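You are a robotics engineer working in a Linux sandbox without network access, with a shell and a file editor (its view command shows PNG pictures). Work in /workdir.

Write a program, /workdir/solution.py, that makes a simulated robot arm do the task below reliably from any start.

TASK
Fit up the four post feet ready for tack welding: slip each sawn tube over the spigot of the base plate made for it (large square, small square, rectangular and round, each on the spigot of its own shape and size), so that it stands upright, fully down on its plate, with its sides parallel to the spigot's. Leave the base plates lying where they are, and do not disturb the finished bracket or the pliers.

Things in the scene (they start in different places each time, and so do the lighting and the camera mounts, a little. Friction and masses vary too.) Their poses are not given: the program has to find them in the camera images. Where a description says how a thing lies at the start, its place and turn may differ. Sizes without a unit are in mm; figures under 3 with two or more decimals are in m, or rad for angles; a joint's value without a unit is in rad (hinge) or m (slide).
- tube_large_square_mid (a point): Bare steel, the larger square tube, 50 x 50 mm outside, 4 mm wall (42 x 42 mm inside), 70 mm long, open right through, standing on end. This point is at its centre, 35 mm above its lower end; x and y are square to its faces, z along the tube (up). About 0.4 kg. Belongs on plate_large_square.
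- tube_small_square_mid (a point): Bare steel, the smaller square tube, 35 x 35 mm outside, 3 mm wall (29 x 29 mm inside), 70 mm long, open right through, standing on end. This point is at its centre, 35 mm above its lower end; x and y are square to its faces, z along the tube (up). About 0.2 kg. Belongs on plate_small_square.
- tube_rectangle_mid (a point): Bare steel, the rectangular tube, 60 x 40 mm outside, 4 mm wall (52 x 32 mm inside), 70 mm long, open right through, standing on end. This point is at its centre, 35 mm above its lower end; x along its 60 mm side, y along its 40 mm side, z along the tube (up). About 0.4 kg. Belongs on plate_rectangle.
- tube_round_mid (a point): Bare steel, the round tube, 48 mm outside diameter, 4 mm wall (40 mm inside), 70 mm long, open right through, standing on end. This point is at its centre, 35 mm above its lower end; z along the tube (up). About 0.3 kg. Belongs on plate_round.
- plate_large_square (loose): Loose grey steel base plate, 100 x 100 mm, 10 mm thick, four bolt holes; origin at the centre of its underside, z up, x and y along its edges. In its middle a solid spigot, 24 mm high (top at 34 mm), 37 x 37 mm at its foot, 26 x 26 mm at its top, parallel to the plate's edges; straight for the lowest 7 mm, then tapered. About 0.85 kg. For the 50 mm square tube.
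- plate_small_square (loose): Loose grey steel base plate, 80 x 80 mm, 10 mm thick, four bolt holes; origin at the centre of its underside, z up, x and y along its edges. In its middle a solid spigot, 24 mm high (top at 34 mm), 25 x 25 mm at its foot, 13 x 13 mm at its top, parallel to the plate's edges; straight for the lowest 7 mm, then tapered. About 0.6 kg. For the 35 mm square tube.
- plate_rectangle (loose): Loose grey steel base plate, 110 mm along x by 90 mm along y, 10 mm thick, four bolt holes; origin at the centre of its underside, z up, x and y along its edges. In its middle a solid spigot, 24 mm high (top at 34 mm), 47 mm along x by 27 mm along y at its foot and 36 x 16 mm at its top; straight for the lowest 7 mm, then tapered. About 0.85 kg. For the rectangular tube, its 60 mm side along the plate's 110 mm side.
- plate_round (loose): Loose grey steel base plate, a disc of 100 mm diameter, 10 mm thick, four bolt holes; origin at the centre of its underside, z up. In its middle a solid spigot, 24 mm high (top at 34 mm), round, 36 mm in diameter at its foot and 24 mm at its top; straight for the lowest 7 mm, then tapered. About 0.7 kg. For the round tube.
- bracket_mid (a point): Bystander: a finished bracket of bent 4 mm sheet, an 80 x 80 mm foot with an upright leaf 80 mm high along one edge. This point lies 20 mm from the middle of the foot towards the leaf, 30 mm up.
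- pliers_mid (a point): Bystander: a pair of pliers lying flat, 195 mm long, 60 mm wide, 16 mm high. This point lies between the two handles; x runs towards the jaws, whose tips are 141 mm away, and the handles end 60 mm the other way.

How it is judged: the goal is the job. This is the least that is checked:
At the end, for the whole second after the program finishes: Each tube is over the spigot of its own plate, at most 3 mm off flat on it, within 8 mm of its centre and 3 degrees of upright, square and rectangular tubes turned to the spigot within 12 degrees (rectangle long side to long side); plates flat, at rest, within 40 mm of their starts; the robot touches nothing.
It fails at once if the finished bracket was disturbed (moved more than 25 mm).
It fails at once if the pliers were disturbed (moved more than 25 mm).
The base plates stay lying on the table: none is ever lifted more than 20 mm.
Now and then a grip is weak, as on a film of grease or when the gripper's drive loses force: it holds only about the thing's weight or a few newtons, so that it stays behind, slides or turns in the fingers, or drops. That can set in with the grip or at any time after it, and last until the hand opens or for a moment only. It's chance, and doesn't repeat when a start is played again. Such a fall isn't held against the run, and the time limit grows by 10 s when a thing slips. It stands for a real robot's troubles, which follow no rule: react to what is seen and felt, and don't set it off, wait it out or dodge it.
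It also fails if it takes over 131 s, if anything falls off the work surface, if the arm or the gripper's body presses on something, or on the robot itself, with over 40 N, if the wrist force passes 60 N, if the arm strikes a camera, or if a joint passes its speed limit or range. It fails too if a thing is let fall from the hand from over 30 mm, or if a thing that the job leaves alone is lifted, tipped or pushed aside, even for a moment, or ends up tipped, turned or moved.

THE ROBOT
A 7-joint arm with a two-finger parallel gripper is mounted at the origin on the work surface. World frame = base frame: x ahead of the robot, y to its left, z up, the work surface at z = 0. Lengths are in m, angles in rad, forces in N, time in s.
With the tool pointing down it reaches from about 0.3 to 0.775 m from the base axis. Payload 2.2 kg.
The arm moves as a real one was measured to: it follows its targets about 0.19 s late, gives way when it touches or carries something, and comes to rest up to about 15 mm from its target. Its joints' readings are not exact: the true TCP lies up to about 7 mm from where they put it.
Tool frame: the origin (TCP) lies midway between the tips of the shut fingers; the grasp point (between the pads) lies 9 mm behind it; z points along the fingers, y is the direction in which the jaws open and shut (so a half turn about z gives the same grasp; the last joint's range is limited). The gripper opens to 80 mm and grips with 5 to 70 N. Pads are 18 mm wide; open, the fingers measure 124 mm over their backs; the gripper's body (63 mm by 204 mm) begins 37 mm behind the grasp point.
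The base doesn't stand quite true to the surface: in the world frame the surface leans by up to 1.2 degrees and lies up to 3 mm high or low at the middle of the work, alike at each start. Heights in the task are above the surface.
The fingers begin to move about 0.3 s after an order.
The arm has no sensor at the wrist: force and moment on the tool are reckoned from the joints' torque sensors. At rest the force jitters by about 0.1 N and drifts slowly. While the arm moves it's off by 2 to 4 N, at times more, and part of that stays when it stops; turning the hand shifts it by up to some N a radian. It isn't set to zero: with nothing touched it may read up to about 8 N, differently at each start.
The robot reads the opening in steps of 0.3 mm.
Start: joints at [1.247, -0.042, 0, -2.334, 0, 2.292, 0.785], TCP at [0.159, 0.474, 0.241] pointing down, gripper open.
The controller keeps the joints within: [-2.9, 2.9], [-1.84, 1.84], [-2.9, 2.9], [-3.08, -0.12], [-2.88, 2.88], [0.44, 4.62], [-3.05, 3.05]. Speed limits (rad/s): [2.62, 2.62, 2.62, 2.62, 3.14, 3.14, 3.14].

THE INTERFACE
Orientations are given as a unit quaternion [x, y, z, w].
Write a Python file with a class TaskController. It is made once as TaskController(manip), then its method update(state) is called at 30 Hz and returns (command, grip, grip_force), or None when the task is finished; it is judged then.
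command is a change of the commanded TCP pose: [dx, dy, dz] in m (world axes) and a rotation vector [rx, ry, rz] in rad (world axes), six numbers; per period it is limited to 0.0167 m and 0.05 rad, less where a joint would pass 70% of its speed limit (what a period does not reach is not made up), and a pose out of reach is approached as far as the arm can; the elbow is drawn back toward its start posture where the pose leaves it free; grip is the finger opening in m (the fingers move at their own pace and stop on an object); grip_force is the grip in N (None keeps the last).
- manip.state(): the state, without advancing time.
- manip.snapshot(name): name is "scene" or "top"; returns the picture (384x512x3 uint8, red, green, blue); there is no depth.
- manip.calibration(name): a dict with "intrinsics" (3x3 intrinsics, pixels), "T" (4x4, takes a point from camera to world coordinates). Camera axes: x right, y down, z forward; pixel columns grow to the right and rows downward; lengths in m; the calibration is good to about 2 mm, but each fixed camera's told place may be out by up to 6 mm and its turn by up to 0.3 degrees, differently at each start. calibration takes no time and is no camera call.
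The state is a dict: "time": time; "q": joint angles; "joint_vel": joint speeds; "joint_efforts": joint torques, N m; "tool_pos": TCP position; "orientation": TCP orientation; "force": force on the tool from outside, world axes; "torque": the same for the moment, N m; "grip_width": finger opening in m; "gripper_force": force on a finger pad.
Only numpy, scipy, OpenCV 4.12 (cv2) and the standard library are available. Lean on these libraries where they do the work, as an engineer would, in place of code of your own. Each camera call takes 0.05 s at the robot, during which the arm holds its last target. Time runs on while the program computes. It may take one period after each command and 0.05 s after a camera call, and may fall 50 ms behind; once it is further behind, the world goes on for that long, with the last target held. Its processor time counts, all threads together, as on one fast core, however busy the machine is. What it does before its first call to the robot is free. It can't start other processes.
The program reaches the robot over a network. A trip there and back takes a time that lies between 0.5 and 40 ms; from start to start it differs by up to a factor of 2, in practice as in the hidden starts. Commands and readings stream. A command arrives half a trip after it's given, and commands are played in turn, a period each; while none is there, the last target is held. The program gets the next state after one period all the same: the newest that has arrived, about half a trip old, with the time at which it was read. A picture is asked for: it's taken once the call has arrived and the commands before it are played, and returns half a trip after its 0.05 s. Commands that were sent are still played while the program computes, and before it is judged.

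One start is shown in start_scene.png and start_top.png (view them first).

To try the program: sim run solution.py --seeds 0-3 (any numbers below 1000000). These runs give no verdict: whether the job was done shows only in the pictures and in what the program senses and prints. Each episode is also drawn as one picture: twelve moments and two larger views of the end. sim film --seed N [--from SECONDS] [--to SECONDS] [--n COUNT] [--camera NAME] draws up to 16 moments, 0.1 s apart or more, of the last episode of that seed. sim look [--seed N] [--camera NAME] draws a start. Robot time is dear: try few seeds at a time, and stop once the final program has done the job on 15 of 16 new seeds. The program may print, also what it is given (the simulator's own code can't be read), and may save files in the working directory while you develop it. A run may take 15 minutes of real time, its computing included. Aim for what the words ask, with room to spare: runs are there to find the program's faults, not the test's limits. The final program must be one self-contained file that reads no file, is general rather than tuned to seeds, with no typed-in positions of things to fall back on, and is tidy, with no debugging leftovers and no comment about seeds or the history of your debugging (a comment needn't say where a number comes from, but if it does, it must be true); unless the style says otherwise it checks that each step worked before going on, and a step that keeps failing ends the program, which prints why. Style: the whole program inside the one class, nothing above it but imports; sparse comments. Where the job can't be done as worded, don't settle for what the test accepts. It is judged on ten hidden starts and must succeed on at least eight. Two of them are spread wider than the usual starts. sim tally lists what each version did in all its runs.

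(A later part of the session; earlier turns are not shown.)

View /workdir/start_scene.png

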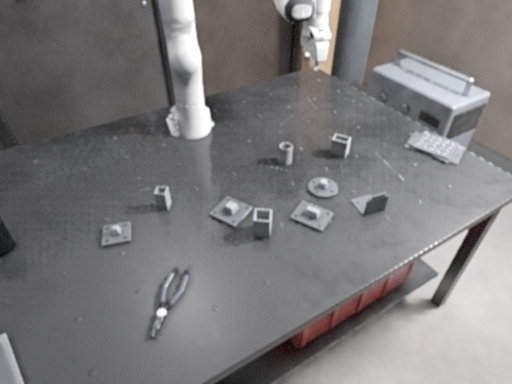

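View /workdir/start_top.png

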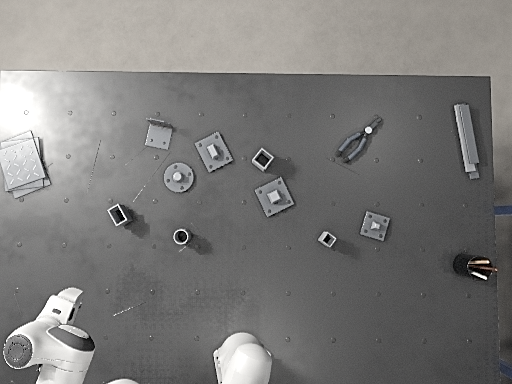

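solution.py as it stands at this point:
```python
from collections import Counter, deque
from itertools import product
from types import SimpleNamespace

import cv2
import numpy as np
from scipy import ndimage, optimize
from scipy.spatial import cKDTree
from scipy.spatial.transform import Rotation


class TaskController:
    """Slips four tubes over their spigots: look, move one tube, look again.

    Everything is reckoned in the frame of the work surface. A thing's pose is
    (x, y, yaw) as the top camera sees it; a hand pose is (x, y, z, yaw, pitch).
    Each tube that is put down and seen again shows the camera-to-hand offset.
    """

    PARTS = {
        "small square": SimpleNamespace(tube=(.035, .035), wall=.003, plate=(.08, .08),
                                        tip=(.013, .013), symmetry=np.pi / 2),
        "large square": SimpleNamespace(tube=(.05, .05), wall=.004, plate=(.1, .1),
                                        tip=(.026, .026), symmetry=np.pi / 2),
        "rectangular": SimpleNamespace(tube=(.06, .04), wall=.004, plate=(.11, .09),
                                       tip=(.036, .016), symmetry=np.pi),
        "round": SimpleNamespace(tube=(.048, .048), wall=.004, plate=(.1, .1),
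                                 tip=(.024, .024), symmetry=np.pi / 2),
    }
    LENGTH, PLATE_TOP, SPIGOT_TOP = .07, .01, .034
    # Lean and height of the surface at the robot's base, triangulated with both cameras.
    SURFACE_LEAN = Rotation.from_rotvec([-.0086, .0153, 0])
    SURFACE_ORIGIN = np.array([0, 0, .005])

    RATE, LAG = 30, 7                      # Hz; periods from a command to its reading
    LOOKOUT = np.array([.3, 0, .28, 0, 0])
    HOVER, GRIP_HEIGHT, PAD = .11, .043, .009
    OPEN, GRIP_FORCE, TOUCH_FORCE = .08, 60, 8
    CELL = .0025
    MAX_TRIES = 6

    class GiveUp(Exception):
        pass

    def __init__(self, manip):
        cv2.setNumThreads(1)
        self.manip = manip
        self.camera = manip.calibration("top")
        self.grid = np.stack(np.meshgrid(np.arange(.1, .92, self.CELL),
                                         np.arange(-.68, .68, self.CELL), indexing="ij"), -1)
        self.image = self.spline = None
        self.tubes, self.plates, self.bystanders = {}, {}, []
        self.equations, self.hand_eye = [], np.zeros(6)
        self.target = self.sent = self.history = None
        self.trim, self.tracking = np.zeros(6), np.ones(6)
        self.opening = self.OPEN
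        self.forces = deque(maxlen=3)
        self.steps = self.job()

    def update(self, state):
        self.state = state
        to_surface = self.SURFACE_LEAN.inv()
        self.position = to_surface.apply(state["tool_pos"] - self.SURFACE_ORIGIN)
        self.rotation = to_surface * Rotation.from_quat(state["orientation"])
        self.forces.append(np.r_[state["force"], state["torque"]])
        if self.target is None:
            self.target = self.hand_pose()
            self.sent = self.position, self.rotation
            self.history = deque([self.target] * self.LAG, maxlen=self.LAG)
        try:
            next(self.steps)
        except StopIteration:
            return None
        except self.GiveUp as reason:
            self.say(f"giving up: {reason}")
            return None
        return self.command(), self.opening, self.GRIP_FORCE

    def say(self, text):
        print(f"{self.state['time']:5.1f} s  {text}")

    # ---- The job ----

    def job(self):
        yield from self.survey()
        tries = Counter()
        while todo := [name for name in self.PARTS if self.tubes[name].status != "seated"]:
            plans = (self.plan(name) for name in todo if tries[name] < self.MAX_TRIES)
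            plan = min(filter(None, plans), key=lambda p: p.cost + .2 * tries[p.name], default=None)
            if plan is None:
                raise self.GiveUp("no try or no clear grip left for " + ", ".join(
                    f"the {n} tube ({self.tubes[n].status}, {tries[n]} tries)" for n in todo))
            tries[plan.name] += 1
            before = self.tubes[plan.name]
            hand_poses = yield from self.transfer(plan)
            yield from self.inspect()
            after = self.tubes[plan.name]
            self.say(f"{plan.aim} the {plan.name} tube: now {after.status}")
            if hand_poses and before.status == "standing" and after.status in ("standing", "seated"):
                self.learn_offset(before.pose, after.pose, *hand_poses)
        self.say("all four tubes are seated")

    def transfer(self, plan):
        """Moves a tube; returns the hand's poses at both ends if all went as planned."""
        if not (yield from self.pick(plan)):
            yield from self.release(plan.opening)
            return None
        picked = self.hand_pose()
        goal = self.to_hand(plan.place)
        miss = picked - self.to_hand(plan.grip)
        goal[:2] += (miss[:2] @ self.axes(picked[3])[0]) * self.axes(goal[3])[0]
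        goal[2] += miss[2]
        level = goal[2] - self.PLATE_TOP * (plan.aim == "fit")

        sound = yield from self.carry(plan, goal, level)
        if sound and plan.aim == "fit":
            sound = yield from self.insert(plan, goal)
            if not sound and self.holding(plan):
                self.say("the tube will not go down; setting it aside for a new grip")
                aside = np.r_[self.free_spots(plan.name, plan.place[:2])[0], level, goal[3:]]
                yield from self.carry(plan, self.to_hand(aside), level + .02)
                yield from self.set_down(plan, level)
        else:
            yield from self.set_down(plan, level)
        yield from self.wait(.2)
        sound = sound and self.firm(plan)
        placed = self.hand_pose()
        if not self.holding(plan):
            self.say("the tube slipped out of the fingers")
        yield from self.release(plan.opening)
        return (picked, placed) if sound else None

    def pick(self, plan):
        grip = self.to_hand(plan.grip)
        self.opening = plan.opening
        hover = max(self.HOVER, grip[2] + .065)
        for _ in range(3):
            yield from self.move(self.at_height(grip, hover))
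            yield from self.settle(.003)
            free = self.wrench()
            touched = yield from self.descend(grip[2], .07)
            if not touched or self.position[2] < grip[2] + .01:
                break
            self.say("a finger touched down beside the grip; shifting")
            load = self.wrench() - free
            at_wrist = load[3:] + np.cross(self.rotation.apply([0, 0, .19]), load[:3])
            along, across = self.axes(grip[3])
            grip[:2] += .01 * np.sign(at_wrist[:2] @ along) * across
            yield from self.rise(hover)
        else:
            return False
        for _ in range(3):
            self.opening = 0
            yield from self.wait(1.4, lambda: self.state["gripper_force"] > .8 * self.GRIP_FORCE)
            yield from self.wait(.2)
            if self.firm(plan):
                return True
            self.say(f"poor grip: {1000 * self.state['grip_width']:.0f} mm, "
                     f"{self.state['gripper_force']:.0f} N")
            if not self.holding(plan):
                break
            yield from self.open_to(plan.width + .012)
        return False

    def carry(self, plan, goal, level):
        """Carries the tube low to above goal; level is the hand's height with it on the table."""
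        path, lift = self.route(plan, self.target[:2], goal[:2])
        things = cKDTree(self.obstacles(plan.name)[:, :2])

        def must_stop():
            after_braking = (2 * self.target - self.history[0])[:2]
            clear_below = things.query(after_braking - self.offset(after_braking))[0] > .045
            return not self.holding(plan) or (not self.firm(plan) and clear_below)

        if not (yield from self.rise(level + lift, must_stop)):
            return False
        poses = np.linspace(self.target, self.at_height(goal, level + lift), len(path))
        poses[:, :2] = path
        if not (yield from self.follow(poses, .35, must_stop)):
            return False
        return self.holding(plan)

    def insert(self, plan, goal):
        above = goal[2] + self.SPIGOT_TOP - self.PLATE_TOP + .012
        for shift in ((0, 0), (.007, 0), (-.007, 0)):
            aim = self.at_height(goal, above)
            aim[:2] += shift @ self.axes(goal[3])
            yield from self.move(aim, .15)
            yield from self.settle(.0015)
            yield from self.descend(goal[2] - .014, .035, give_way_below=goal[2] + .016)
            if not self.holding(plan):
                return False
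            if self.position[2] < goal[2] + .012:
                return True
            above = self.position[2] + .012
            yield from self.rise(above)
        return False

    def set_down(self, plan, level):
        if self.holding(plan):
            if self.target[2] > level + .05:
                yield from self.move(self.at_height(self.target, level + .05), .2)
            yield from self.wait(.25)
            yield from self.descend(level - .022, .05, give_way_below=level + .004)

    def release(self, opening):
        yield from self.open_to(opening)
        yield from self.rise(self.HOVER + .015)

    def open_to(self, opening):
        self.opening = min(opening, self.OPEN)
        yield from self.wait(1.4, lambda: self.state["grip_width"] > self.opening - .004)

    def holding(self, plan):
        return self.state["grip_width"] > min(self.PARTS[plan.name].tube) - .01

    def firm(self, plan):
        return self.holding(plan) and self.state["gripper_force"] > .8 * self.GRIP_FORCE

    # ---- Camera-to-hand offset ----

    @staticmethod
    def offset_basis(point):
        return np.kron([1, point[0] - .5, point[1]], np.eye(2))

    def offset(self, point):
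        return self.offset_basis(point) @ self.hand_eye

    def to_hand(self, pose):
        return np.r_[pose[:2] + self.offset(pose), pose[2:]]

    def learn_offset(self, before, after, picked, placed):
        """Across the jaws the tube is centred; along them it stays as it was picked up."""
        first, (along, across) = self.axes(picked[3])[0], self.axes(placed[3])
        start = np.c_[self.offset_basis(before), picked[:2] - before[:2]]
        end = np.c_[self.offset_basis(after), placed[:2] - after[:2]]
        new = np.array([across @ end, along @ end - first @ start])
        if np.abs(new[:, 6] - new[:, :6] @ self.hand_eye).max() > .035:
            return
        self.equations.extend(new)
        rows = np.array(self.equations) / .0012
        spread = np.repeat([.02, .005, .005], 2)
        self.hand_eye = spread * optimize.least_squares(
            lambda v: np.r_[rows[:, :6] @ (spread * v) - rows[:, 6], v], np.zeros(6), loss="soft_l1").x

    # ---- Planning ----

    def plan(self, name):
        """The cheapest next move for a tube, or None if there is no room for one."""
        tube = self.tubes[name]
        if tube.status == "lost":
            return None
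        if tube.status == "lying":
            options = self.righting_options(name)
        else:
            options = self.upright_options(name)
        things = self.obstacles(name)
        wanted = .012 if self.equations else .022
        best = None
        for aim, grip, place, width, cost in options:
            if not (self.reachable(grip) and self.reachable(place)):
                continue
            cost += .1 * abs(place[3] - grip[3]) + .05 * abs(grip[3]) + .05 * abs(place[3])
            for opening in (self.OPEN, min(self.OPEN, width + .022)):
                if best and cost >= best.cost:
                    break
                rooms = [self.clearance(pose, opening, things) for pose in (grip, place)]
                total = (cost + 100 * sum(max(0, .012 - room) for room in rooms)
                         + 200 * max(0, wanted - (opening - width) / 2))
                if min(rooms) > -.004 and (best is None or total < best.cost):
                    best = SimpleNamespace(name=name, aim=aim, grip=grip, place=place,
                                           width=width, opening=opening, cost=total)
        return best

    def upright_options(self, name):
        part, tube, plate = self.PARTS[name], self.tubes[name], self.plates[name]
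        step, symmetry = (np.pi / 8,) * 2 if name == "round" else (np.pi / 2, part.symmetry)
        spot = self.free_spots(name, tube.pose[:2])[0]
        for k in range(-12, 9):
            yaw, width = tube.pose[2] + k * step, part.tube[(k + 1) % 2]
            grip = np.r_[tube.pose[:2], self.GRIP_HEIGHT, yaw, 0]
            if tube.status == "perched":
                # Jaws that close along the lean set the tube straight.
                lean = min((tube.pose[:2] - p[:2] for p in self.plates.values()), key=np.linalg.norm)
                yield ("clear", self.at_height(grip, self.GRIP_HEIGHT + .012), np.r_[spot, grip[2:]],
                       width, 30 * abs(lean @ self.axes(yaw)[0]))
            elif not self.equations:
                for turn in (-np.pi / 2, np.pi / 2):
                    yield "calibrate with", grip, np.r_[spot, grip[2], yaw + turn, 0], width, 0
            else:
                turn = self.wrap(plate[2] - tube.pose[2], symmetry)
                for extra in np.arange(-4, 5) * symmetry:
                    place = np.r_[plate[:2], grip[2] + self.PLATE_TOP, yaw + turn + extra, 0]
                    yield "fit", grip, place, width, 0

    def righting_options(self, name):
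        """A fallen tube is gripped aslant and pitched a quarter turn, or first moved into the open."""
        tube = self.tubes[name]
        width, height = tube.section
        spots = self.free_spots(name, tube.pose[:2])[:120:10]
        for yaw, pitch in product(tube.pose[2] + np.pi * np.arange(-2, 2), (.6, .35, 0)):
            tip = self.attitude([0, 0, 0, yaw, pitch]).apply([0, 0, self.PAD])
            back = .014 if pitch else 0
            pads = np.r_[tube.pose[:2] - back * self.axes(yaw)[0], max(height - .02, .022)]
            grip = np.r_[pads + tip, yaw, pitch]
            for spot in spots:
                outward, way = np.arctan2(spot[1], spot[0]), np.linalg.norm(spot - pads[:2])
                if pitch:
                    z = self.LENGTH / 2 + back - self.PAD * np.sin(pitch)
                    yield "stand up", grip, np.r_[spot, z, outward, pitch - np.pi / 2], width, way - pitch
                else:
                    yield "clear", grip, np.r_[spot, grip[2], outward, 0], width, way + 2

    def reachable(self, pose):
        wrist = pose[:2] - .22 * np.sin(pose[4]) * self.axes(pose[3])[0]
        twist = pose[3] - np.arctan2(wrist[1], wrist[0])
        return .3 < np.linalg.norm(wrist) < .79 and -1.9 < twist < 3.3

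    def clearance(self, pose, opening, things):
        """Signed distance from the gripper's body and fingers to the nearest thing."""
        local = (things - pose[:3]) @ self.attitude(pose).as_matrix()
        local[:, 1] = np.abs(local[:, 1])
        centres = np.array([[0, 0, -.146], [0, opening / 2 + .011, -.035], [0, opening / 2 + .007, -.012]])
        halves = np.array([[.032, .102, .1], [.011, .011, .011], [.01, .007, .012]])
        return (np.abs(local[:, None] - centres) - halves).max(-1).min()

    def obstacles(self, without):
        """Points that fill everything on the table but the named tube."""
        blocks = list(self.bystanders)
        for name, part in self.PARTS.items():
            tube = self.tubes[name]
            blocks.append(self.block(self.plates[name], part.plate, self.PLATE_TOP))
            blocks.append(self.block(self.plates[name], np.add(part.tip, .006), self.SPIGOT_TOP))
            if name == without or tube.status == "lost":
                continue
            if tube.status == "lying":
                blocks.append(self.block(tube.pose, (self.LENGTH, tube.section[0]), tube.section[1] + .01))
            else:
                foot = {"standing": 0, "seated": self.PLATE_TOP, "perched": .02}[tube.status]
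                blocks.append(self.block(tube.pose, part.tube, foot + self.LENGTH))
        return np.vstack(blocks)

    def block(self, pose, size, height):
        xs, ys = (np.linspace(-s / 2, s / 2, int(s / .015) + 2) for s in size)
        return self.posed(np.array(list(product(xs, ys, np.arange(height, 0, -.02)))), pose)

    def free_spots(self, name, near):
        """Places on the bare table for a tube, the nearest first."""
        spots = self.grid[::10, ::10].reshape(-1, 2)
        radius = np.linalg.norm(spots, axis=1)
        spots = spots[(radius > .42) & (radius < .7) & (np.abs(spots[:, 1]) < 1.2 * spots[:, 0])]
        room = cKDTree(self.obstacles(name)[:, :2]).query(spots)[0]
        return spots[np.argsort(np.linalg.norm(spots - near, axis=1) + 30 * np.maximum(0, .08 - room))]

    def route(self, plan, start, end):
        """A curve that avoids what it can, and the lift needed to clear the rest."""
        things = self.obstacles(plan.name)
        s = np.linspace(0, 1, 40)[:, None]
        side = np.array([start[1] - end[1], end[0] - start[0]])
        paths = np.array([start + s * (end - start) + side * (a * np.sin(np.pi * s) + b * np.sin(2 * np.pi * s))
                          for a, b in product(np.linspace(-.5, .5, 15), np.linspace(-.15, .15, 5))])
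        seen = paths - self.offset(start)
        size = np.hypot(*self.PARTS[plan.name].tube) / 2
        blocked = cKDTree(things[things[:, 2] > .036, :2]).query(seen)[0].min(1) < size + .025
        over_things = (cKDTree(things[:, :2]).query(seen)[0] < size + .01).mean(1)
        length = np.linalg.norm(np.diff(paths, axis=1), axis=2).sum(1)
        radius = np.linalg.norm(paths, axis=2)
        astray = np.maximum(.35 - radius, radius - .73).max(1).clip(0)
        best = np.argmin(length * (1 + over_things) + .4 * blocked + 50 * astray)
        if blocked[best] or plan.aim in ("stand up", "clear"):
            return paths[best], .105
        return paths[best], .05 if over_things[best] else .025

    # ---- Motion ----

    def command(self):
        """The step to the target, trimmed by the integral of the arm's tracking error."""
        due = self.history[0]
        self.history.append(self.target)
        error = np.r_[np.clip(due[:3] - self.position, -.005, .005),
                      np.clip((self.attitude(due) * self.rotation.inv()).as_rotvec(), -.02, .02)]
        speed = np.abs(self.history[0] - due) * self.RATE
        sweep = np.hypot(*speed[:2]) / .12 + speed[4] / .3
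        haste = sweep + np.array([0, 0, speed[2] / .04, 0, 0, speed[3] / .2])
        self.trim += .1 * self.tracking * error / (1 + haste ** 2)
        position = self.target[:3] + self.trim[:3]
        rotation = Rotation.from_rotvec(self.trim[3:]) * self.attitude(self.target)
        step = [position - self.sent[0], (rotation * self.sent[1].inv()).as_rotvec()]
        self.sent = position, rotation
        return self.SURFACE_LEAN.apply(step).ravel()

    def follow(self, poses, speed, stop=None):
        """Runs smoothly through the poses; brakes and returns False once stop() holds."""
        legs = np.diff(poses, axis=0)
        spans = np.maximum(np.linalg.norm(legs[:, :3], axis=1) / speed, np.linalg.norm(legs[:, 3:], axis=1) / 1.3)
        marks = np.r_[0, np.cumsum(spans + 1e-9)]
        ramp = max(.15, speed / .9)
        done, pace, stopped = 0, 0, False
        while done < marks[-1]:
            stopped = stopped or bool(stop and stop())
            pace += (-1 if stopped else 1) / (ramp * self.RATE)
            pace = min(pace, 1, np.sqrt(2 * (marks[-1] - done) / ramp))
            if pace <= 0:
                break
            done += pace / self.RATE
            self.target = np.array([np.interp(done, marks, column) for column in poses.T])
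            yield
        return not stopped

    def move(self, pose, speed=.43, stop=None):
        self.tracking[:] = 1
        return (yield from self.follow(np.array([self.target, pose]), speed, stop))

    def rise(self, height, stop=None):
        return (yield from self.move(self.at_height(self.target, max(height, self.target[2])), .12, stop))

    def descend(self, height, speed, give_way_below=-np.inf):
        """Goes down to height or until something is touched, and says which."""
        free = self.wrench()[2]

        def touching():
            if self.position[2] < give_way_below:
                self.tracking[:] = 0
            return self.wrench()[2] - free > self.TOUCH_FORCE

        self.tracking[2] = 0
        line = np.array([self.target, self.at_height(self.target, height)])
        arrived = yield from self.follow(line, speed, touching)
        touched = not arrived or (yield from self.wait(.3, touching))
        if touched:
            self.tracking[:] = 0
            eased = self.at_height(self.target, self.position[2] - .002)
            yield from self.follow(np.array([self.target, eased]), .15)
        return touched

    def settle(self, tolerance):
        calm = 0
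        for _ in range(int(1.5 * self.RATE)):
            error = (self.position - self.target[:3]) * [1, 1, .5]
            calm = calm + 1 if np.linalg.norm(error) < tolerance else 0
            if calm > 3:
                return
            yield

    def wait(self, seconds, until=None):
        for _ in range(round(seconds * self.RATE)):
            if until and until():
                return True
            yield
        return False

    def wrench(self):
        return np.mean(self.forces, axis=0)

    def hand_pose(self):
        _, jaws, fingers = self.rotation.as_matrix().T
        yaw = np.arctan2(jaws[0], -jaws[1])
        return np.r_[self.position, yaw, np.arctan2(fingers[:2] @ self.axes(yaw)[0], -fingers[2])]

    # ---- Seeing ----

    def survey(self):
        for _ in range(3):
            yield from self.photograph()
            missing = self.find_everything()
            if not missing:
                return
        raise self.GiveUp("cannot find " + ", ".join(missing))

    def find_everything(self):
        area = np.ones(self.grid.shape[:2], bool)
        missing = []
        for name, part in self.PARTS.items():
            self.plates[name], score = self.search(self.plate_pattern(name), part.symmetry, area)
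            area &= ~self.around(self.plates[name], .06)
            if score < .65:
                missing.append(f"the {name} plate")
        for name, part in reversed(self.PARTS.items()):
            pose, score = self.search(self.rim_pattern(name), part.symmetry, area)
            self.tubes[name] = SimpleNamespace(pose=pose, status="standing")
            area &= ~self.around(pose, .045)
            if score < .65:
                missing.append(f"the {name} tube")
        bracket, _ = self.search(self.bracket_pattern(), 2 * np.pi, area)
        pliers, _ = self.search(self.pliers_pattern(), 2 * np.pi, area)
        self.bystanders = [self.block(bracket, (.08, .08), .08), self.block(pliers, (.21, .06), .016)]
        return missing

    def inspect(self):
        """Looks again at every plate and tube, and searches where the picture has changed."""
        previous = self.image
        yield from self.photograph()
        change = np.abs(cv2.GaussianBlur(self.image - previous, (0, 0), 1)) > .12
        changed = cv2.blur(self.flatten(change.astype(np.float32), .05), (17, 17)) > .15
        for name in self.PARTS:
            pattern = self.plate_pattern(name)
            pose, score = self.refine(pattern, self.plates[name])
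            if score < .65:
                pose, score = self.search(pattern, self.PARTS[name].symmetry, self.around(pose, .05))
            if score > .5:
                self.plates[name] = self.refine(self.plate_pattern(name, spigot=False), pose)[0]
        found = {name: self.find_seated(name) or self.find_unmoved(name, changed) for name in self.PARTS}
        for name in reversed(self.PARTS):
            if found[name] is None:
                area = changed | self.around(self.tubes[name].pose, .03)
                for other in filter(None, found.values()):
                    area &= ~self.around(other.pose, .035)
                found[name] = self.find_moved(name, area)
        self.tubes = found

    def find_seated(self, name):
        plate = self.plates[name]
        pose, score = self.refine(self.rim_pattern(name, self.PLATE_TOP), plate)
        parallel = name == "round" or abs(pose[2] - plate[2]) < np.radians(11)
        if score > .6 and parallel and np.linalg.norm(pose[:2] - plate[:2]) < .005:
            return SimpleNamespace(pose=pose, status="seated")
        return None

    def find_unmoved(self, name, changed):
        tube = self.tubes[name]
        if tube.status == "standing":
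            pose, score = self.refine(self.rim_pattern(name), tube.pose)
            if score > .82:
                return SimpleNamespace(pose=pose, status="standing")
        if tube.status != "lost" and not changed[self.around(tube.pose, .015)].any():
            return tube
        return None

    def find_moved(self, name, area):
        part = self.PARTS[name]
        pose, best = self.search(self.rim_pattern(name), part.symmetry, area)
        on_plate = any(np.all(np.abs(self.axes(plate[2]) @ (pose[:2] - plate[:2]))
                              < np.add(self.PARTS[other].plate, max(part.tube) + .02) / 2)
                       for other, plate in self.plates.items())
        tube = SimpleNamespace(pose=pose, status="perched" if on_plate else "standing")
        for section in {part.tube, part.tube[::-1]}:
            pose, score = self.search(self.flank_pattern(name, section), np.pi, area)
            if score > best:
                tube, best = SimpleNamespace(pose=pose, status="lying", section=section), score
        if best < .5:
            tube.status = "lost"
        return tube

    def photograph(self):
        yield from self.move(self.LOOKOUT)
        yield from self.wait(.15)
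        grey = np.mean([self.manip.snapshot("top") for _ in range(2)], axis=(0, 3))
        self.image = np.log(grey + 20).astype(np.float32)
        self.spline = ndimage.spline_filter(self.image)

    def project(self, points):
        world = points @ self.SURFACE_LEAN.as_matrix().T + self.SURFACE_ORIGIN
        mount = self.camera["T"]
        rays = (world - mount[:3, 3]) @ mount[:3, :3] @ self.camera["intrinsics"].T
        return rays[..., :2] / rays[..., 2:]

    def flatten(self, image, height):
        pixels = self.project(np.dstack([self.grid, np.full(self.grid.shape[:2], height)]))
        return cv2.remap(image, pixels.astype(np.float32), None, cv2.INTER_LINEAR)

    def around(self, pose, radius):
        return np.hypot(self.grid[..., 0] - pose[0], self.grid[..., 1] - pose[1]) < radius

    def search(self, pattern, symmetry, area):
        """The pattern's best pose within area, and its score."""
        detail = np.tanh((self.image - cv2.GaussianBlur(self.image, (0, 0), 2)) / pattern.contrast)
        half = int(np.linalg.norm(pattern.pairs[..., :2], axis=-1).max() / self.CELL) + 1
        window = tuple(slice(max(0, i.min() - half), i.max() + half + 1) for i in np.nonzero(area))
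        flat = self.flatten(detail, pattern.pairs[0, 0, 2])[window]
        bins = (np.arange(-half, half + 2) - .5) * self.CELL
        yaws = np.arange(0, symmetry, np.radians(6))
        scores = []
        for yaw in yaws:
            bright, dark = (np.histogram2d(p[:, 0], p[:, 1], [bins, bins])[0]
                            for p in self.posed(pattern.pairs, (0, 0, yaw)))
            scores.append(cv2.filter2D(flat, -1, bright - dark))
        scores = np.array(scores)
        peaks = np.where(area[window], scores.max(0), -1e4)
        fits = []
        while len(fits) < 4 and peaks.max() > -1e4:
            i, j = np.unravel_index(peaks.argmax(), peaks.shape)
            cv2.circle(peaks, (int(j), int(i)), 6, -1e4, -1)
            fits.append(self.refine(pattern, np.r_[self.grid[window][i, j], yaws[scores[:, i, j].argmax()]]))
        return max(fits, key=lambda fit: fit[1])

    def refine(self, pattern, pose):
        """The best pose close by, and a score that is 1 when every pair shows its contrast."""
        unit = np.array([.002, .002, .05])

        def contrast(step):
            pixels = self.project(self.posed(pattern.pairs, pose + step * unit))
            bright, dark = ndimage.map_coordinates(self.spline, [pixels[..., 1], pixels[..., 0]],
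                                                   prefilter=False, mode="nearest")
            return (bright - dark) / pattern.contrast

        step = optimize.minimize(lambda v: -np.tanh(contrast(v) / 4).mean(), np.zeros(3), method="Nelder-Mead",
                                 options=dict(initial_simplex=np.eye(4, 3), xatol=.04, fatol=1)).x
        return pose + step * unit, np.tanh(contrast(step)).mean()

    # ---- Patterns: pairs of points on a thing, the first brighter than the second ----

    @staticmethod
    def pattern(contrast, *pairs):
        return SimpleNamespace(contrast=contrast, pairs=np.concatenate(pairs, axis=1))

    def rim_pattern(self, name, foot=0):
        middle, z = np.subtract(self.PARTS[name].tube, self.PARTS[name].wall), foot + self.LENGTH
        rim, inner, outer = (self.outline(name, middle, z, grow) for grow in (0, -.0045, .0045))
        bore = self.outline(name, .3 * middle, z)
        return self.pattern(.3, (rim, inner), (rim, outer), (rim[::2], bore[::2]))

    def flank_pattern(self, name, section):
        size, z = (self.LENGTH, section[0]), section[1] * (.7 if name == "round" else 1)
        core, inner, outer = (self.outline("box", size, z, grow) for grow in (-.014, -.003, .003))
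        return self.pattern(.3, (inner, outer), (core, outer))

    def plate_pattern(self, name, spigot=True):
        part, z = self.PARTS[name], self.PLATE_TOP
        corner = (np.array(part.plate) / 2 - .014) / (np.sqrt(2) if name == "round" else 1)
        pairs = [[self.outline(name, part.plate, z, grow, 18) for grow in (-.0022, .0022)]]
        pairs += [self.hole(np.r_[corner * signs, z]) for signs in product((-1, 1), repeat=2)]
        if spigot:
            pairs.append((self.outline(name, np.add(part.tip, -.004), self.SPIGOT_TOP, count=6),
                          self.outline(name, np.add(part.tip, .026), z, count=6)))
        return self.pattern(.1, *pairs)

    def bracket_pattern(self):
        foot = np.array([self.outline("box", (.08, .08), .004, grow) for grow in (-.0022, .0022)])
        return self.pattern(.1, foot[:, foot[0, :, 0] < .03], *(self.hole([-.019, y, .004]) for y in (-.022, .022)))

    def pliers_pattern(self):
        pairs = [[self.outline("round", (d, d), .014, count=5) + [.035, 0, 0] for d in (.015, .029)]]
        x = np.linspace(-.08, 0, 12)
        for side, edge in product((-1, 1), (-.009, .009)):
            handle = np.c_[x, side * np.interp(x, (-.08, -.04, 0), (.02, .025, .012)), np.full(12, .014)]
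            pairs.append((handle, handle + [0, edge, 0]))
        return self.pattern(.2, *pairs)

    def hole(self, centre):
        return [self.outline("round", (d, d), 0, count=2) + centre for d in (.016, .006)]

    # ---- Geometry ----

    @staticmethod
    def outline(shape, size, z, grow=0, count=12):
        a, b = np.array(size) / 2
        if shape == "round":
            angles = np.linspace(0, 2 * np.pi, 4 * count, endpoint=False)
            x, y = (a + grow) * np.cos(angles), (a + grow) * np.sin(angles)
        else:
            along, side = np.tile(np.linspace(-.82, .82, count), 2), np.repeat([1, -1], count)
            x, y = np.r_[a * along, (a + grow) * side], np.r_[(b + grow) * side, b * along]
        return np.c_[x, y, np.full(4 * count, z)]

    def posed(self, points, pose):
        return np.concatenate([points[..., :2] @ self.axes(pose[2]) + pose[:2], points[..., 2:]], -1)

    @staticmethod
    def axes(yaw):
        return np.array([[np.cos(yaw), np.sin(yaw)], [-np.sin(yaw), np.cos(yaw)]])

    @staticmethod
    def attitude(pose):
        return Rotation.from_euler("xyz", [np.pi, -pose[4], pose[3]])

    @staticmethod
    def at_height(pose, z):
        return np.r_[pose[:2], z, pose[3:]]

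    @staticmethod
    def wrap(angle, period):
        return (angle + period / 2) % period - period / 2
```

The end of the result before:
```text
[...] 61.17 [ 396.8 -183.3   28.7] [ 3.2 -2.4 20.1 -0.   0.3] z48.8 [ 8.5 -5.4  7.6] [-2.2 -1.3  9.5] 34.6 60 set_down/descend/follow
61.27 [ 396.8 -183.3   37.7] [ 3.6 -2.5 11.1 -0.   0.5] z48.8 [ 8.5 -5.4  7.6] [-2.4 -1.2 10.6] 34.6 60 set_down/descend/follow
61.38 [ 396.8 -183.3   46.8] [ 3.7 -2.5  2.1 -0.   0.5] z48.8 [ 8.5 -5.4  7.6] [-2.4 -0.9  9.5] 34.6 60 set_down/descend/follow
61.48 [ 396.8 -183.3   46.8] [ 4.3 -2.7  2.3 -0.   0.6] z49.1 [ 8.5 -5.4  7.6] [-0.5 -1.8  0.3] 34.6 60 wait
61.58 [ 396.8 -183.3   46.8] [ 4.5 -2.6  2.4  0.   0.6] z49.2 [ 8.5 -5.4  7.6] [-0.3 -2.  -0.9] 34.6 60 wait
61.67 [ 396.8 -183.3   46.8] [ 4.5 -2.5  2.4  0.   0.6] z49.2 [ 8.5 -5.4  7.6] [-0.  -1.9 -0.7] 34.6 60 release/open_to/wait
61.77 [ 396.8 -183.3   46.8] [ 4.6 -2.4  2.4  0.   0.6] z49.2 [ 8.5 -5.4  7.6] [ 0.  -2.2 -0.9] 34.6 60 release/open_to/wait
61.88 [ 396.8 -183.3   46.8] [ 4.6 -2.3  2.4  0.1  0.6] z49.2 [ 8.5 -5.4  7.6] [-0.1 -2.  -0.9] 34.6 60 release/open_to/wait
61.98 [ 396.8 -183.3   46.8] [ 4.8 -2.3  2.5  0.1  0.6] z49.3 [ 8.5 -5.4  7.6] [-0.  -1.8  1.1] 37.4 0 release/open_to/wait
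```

```bash
cd /workdir; python3 - <<'E'
s=open('solution.py').read()
def R(a,b):
    global s
    assert s.count(a)>=1,a
    s=s.replace(a,b)
a=s.index("    def descend(");b=s.index("    def settle(")
s=s[:a]+'''    def descend(self, height, speed, give_way_below=-np.inf):
        """Goes down to height or until something is touched; returns whether it touched."""
        free, touched = self.wrench()[2], False

        def touching():
            nonlocal touched
            touched = touched or self.wrench()[2] - free > self.TOUCH_FORCE
            if touched or self.position[2] < give_way_below:
                self.tracking[:] = 0
            return touched

        self.tracking[2] = 0
        line = np.array([self.target, self.at_height(self.target, height - .03)])
        yield from self.follow(line, speed, lambda: touching() or self.position[2] - .28 * speed < height)
        yield from self.wait(.3, touching)
        if touched:
            eased = self.at_height(self.target, self.position[2] - .004)
            yield from self.follow(np.array([self.target, eased]), .15)
        return touched

'''+s[b:]
R("self.holding(plan)","self.holding()");R("self.firm(plan)","self.firm")
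a=s.index("    def holding(");b=s.index("    # ---- Camera-to-hand")
s=s[:a]+'''    def holding(self):
        return self.state["grip_width"] > .028

'''+s[b:]
R("        self.opening = self.OPEN\n","        self.opening = self.OPEN\n        self.firm = False                  # the grip has not faltered since the jaws shut\n")
R("""        if self.target is None:
""","""        self.firm = self.firm and self.holding() and state["gripper_force"] > .75 * self.GRIP_FORCE
        if self.target is None:
""")
R("""> .8 * self.GRIP_FORCE)
            yield from self.wait(.2)
""","""> .9 * self.GRIP_FORCE)
            yield from self.wait(.1)
            self.firm = True
            yield from self.wait(.1)
""")
R("""[0] > .045
            return not self.holding() or (not self.firm and clear_below)""","""[0] > .06
            return not self.holding() or (plan.aim == "fit" and not self.firm and clear_below)""")
R("goal[2] - .014, .035","goal[2] - .016, .035")
R("""                return True
            above = self""","""                return True
            if not self.firm:
                return False
            above = self""")
R("self.descend(level - .022, .05,","self.descend(max(level - .016, .008), .045,")
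R(".05 if over_things[best] else .025",".06 if over_things[best] else .025")
R("return paths[best], .105","return paths[best], .11")
R("self.PLATE_TOP + .012\n","self.PLATE_TOP + .014\n")
R("HOVER, GRIP_HEIGHT, PAD = .11, .043","HOVER, GRIP_HEIGHT, PAD = .11, .044")
open('solution.py','w').write(s)
E
cat > tip.txt <<'E'
    def survey(s):
        yield from Base.survey(s);s.n=0
    def transfer(s,plan):
        s.n+=1
        print('   ',plan.aim,plan.name,plan.grip*[1e3,1e3,1e3,57,57],plan.place*[1e3,1e3,1e3,57,57],'%.2f'%plan.cost)
        if s.n!=2: return (yield from Base.transfer(s,plan))
        p=s.plan(list(s.PARTS)[s.id//10%4]);plan.name=p.name;plan.aim='TIP'
        yield from s.pick(p);yield from s.rise(.12);t=s.target.copy();t[4]=1.05 if np.hypot(*t[:2])>.56 else -1.05
        yield from s.move(t);yield from s.wait(.3);yield from s.descend(.04,.07);yield from s.release(.08)
E
cat solution.py wrap.txt tip.txt > devtip.py; sim run devtip.py --seeds 4-7
```

```text
seed 4: ran (129.36 s, 3.27 s of it while the program computed)
  peaks (forces smoothed over 0.04 s; joint_speed as a share of its limit): {'wrist_N': 11.22, 'joint_speed': 0.71}
  printed:
    id 91628
        calibrate with small square [546.  318.   44.   40.6   0. ] [550.  320.   44.  -48.9   0. ] 0.24
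      8.4 s  poor grip: 35 mm, 20 N
          12.8 descend v0.045 [-2.9 -1.5  3.8] True [ 3.2  1.7 23.3] 60N
     16.1 s  calibrate with the small square tube: now standing
        calibrate with small square [549.1 319.2  44.  -49.4   0. ] [550.  320.   44.   40.1   0. ] 0.24
          24.4 descend v0.070 [-13.2  -2.5 -19.6] True [6.1 1.3 7.3] 60N
     27.3 s  TIP the rectangular tube: now lying
        calibrate with small square [549.1 319.2  44.  -49.4   0. ] [550.  320.   44.   40.1   0. ] 0.24
     33.8 s  poor grip: 0 mm, 0 N
     37.2 s  calibrate with the small square tube: now standing
        calibrate with small square [535.6 336.1  44.  -39.2   0. ] [525.  345.   44.   50.3   0. ] 0.24
          46.3 descend v0.045 [-3.2 -1.4 -0.1] True [ 2.6  1.4 17.1] 60N
     49.6 s  calibrate with the small square tube: now standing
          innov [-3.6 -1.8] he [ 3.9 -0.9  0.  -0.   0.1 -0. ]
        fit round [468.1 144.4  44.    3.1   0. ] [344.3 284.4  54.    2.3   0. ] 0.01
          58.7 descend v0.035 [ 0.1  0.3 -0.5] True [ 1.4  2.2 15.6] 60N
     61.6 s  fit the round tube: now seated
          innov [ 1.8 -1.2] he [ 4.9 -0.   1.6 -2.4 -1.6 -0.8]
        fit large square [ 482.7 -304.6   44.   -41.6    0. ] [662.7 173.8  54.  -38.5   0. ] 0.08
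     66.1 s  poor grip: 50 mm, 38 N
          73.1 descend v0.035 [ 0.8 -0.8  0. ] True [ 0.8  1.4 16.2] 60N
     76.2 s  fit the large square tube: now seated
          innov [ 1.6 -1.5] he [ 6.6  0.2  1.1 -0.9 -4.1 -0.3]
        stand up rectangular [ 535.4 -176.    14.6   20.6   34.2] [ 550.  -180.    43.9  -18.   -55.3] -0.08
          87.4 descend v0.045 [-0.7  4.5  0.3] True [-0.6  0.3 38.3] 59N
     90.3 s  stand up the rectangular tube: now standing
        fit rectangular [ 571.7 -182.2   44.   -18.5    0. ] [ 514.  -453.6   54.   -74.5    0. ] 0.18
     96.8 s  poor grip: 0 mm, 0 N
    100.2 s  fit the rectangular tube: now standing
        fit rectangular [ 571.6 -182.4   44.   -18.6    0. ] [ 514.  -453.6   54.   -74.7    0. ] 0.18
          111.1 descend v0.035 [ 1.1 -0.  -1.5] True [ 1.3 -1.3 17.5] 60N
    114.6 s  fit the rectangular tube: now seated
          innov [-2.1  6.1] he [ 6.  -1.7  3.2 -1.4 -1.9  5.6]
        fit small square [526.8 350.   44.  -35.9   0. ] [539.4 -43.5  54.  -13.7   0. ] 0.08
          125.0 descend v0.035 [ 1.1 -0.7 -2.7] True [-0.  -0.4 15.8] 60N
    127.9 s  fit the small square tube: now seated
          innov [0.5 0.9] he [ 6.1 -1.5  3.4 -1.3 -2.3  5.6]
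    127.9 s  all four tubes are seated
    plates moved [0.2 0.1 2.5 0.5] off [1.1 1.5 3.9 2.2] yaw [-1.   0.3  0. ]
seed 5: ran (93.38 s, 2.77 s of it while the program computed)
  peaks (forces smoothed over 0.04 s; joint_speed as a share of its limit): {'wrist_N': 11.43, 'joint_speed': 0.68}
  printed:
    id 78433
        calibrate with small square [ 329.2 -265.4   44.   -21.8    0. ] [ 325.  -280.    44.    67.7    0. ] 0.24
          11.3 descend v0.045 [-0.9  0.1  3.4] True [ 5.2 -2.4 16.3] 60N
     14.6 s  calibrate with the small square tube: now standing
          innov [-5.1 -9.8] he [ 3.  -6.2 -0.   0.1 -0.   0.1]
        fit round [ 443.9 -207.    44.    -9.5    0. ] [427.6 520.5  54.  -10.5   0. ] 0.02
     25.8 s  TIP the round tube: now lying
        stand up round [ 435.1 -210.8   19.5  -10.3   19.9] [ 425.  -205.    45.9  -25.6  -69.6] -0.28
          36.0 descend v0.045 [-2.7  2.1 -2. ] True [ 0.9  0.1 29.2] 59N
     39.1 s  stand up the round tube: now standing
        fit large square [426.6 181.   44.   41.    0. ] [ 563.9 -286.4   54.    -2.5    0. ] 0.11
          48.9 descend v0.035 [0.2 0.1 2.1] True [ 1.2 -0.7 18.4] 60N
     51.9 s  fit the large square tube: now seated
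          innov [ 1.4 -2.4] he [ 4.  -4.8 -1.   1.9  2.4  1.9]
        fit rectangular [638.4 170.5  44.   38.5   0. ] [544.6  40.4  54.  -59.1   0. ] 0.26
          62.2 descend v0.035 [ 0.4 -0.8 -1.4] True [ 2.2  2.6 15.3] 60N
     65.2 s  fit the rectangular tube: now seated
          innov [ 1.3 -3.4] he [ 4.4 -3.3  1.2  2.9  1.1  5.8]
        fit small square [ 329.3 -271.5   44.   -22.2    0. ] [ 605.  -123.6   54.   -39.2    0. ] 0.08
          74.8 descend v0.035 [-0.  -0.1  2.3] True [ 2.6 -0.9 17.1] 60N
     77.9 s  fit the small square tube: now seated
          innov [ 0.3 -0.2] he [ 4.5 -3.3  1.1  3.1  0.9  5.7]
        fit round [ 441.2 -211.2   44.    -4.9    0. ] [427.6 520.5  54.  -10.5   0. ] 0.02
          88.4 descend v0.035 [0.1 0.7 1.2] True [ 1.   3.1 16.8] 60N
     91.8 s  fit the round tube: now seated
          innov [ 0.7 -2.8] he [ 4.  -2.9  1.3  1.9 -1.8  7.2]
     91.8 s  all four tubes are seated
    plates moved [1.1 1.4 0.6 2. ] off [1.9 2.8 2.7 2.2] yaw [-0.8  0.5  0.3]
seed 6: ran (95.27 s, 1.68 s of it while the program computed)
  peaks (forces smoothed over 0.04 s; joint_speed as a share of its limit): {'wrist_N': 8.61, 'joint_speed': 0.7}
  printed:
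    id 50498
        calibrate with small square [ 471.3 -432.2   44.   -31.7    0. ] [ 475.  -430.    44.    57.8    0. ] 0.24
          11.8 descend v0.045 [-1.9  1.3  4.2] True [ 1.3 -1.7 16. ] 60N
     15.3 s  calibrate with the small square tube: now standing
          innov [-1.2 -1.2] he [ 0.9 -0.6 -0.   0.  -0.   0. ]
        fit round [410.1 281.8  44.  -13.2   0. ] [480.1 -29.2  54.    1.7   0. ] 0.04
          23.4 descend v0.070 [ -8.3   2.4 -12.7] True [ 2.  -0.7 23.5] 60N
     26.1 s  TIP the large square tube: now lying
        stand up large square [412.6 172.   22.6  41.4  34.2] [425.   95.   43.9  12.5 -55.3] -0.43
     32.0 s  poor grip: 50 mm, 25 N
          38.4 descend v0.045 [-4.5  9.2 12.4] True [ 4.2  0.7 38.4] 60N
     41.2 s  stand up the large square tube: now standing
        fit rectangular [642.4 245.7  44.   27.6   0. ] [527.8 404.3  54.   20.4   0. ] 0.05
          51.5 descend v0.035 [1.2 0.8 0.3] True [ 1.7  2.  17.6] 59N
     54.8 s  fit the rectangular tube: now seated
          innov [0.7 2. ] he [ 2.   0.1 -1.7 -0.8  2.4  1.7]
        fit round [410.2 281.8  44.    7.7   0. ] [480.2 -29.2  54.    1.7   0. ] 0.02
          64.6 descend v0.035 [-0.3  0.3  0.4] True [ 2.8  0.9 16.2] 60N
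     67.3 s  fit the round tube: now seated
          innov [ 1.9 -0.5] he [ 3.3  0.9 -1.3 -0.9  3.9  2.4]
        fit small square [ 476.1 -430.4   44.   -32.6    0. ] [ 599.  -129.2   54.    16.4    0. ] 0.13
          77.2 descend v0.035 [0.5 0.2 0.1] True [ 2.1 -1.6 17.2] 59N
     80.3 s  fit the small square tube: now seated
          innov [-7.8  0.9] he [ 4.1  0.9  0.6 -3.   5.1  2.7]
        fit large square [441.   99.8  44.  -81.8   0. ] [ 434.6 -276.4   54.   -46.5    0. ] 0.17
          90.9 descend v0.035 [ 0.8 -0.8 -0.5] True [-0.  -3.5 21.3] 57N
     93.8 s  fit the large square tube: now seated
          innov [-2.4  2.7] he [ 3.8  0.8  1.4 -2.8  5.8  3.9]
     93.8 s  all four tubes are seated
    plates moved [4.1 0.3 0.1 2.1] off [1.6 0.3 0.9 1.8] yaw [-1.4  1.5  0.1]
seed 7: stopped at 52.32 s: the arm or the gripper's body pressed on something with over 40 N (52.32 s, 1.72 s of it while the program computed)
  peaks (forces smoothed over 0.04 s; joint_speed as a share of its limit): {'wrist_N': 24.49, 'joint_speed': 0.7}
  printed:
    id 45682
        calibrate with small square [ 332.2 -272.6   44.   -22.6    0. ] [ 325.  -280.    44.    66.9    0. ] 0.24
          10.8 descend v0.045 [-0.8  0.2  0.8] False [ 0.9 -0.1  1.6] 45N
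     14.2 s  calibrate with the small square tube: now standing
          innov [-1.9 -5.2] he [ 0.5 -3.7 -0.   0.  -0.   0.1]
        fit round [527.3 319.   44.    9.5   0. ] [686.9 179.5  54.    1.    0. ] 0.02
          22.5 descend v0.070 [-1.7  9.7 -8.4] True [ 0.6 -2.2 24.6] 60N
     25.3 s  TIP the small square tube: now lying
        fit large square [ 408.6 -197.9   44.   -34.9    0. ] [444.3 147.2  54.  -12.9   0. ] 0.08
          34.4 descend v0.035 [-0.2  0.8  1. ] True [ 2.5  4.3 15.6] 60N
     37.1 s  fit the large square tube: now seated
          innov [6.3 2.2] he [3.2 0.1 0.6 1.4 4.3 8.1]
        stand up small square [ 327.4 -277.2   14.6  -29.9   34.2] [ 325.  -280.    43.9  -40.5  -55.3] -0.51
          48.2 descend v0.045 [24.4 39.4  3.4] True [ 3.6 13.  10.4] 60N
     51.5 s  stand up the small square tube: now lying
        stand up small square [ 327.3 -271.1   14.6  -30.5   34.2] [ 325.  -280.    43.9  -40.5  -55.3] -0.51
seed 4 drawn, picture: /workdir/pics/film_30_4.png
seed 5 drawn, picture: /workdir/pics/film_30_5.png
seed 6 drawn, picture: /workdir/pics/film_30_6.png
seed 7 drawn, picture: /workdir/pics/film_30_7.png
4 run
```

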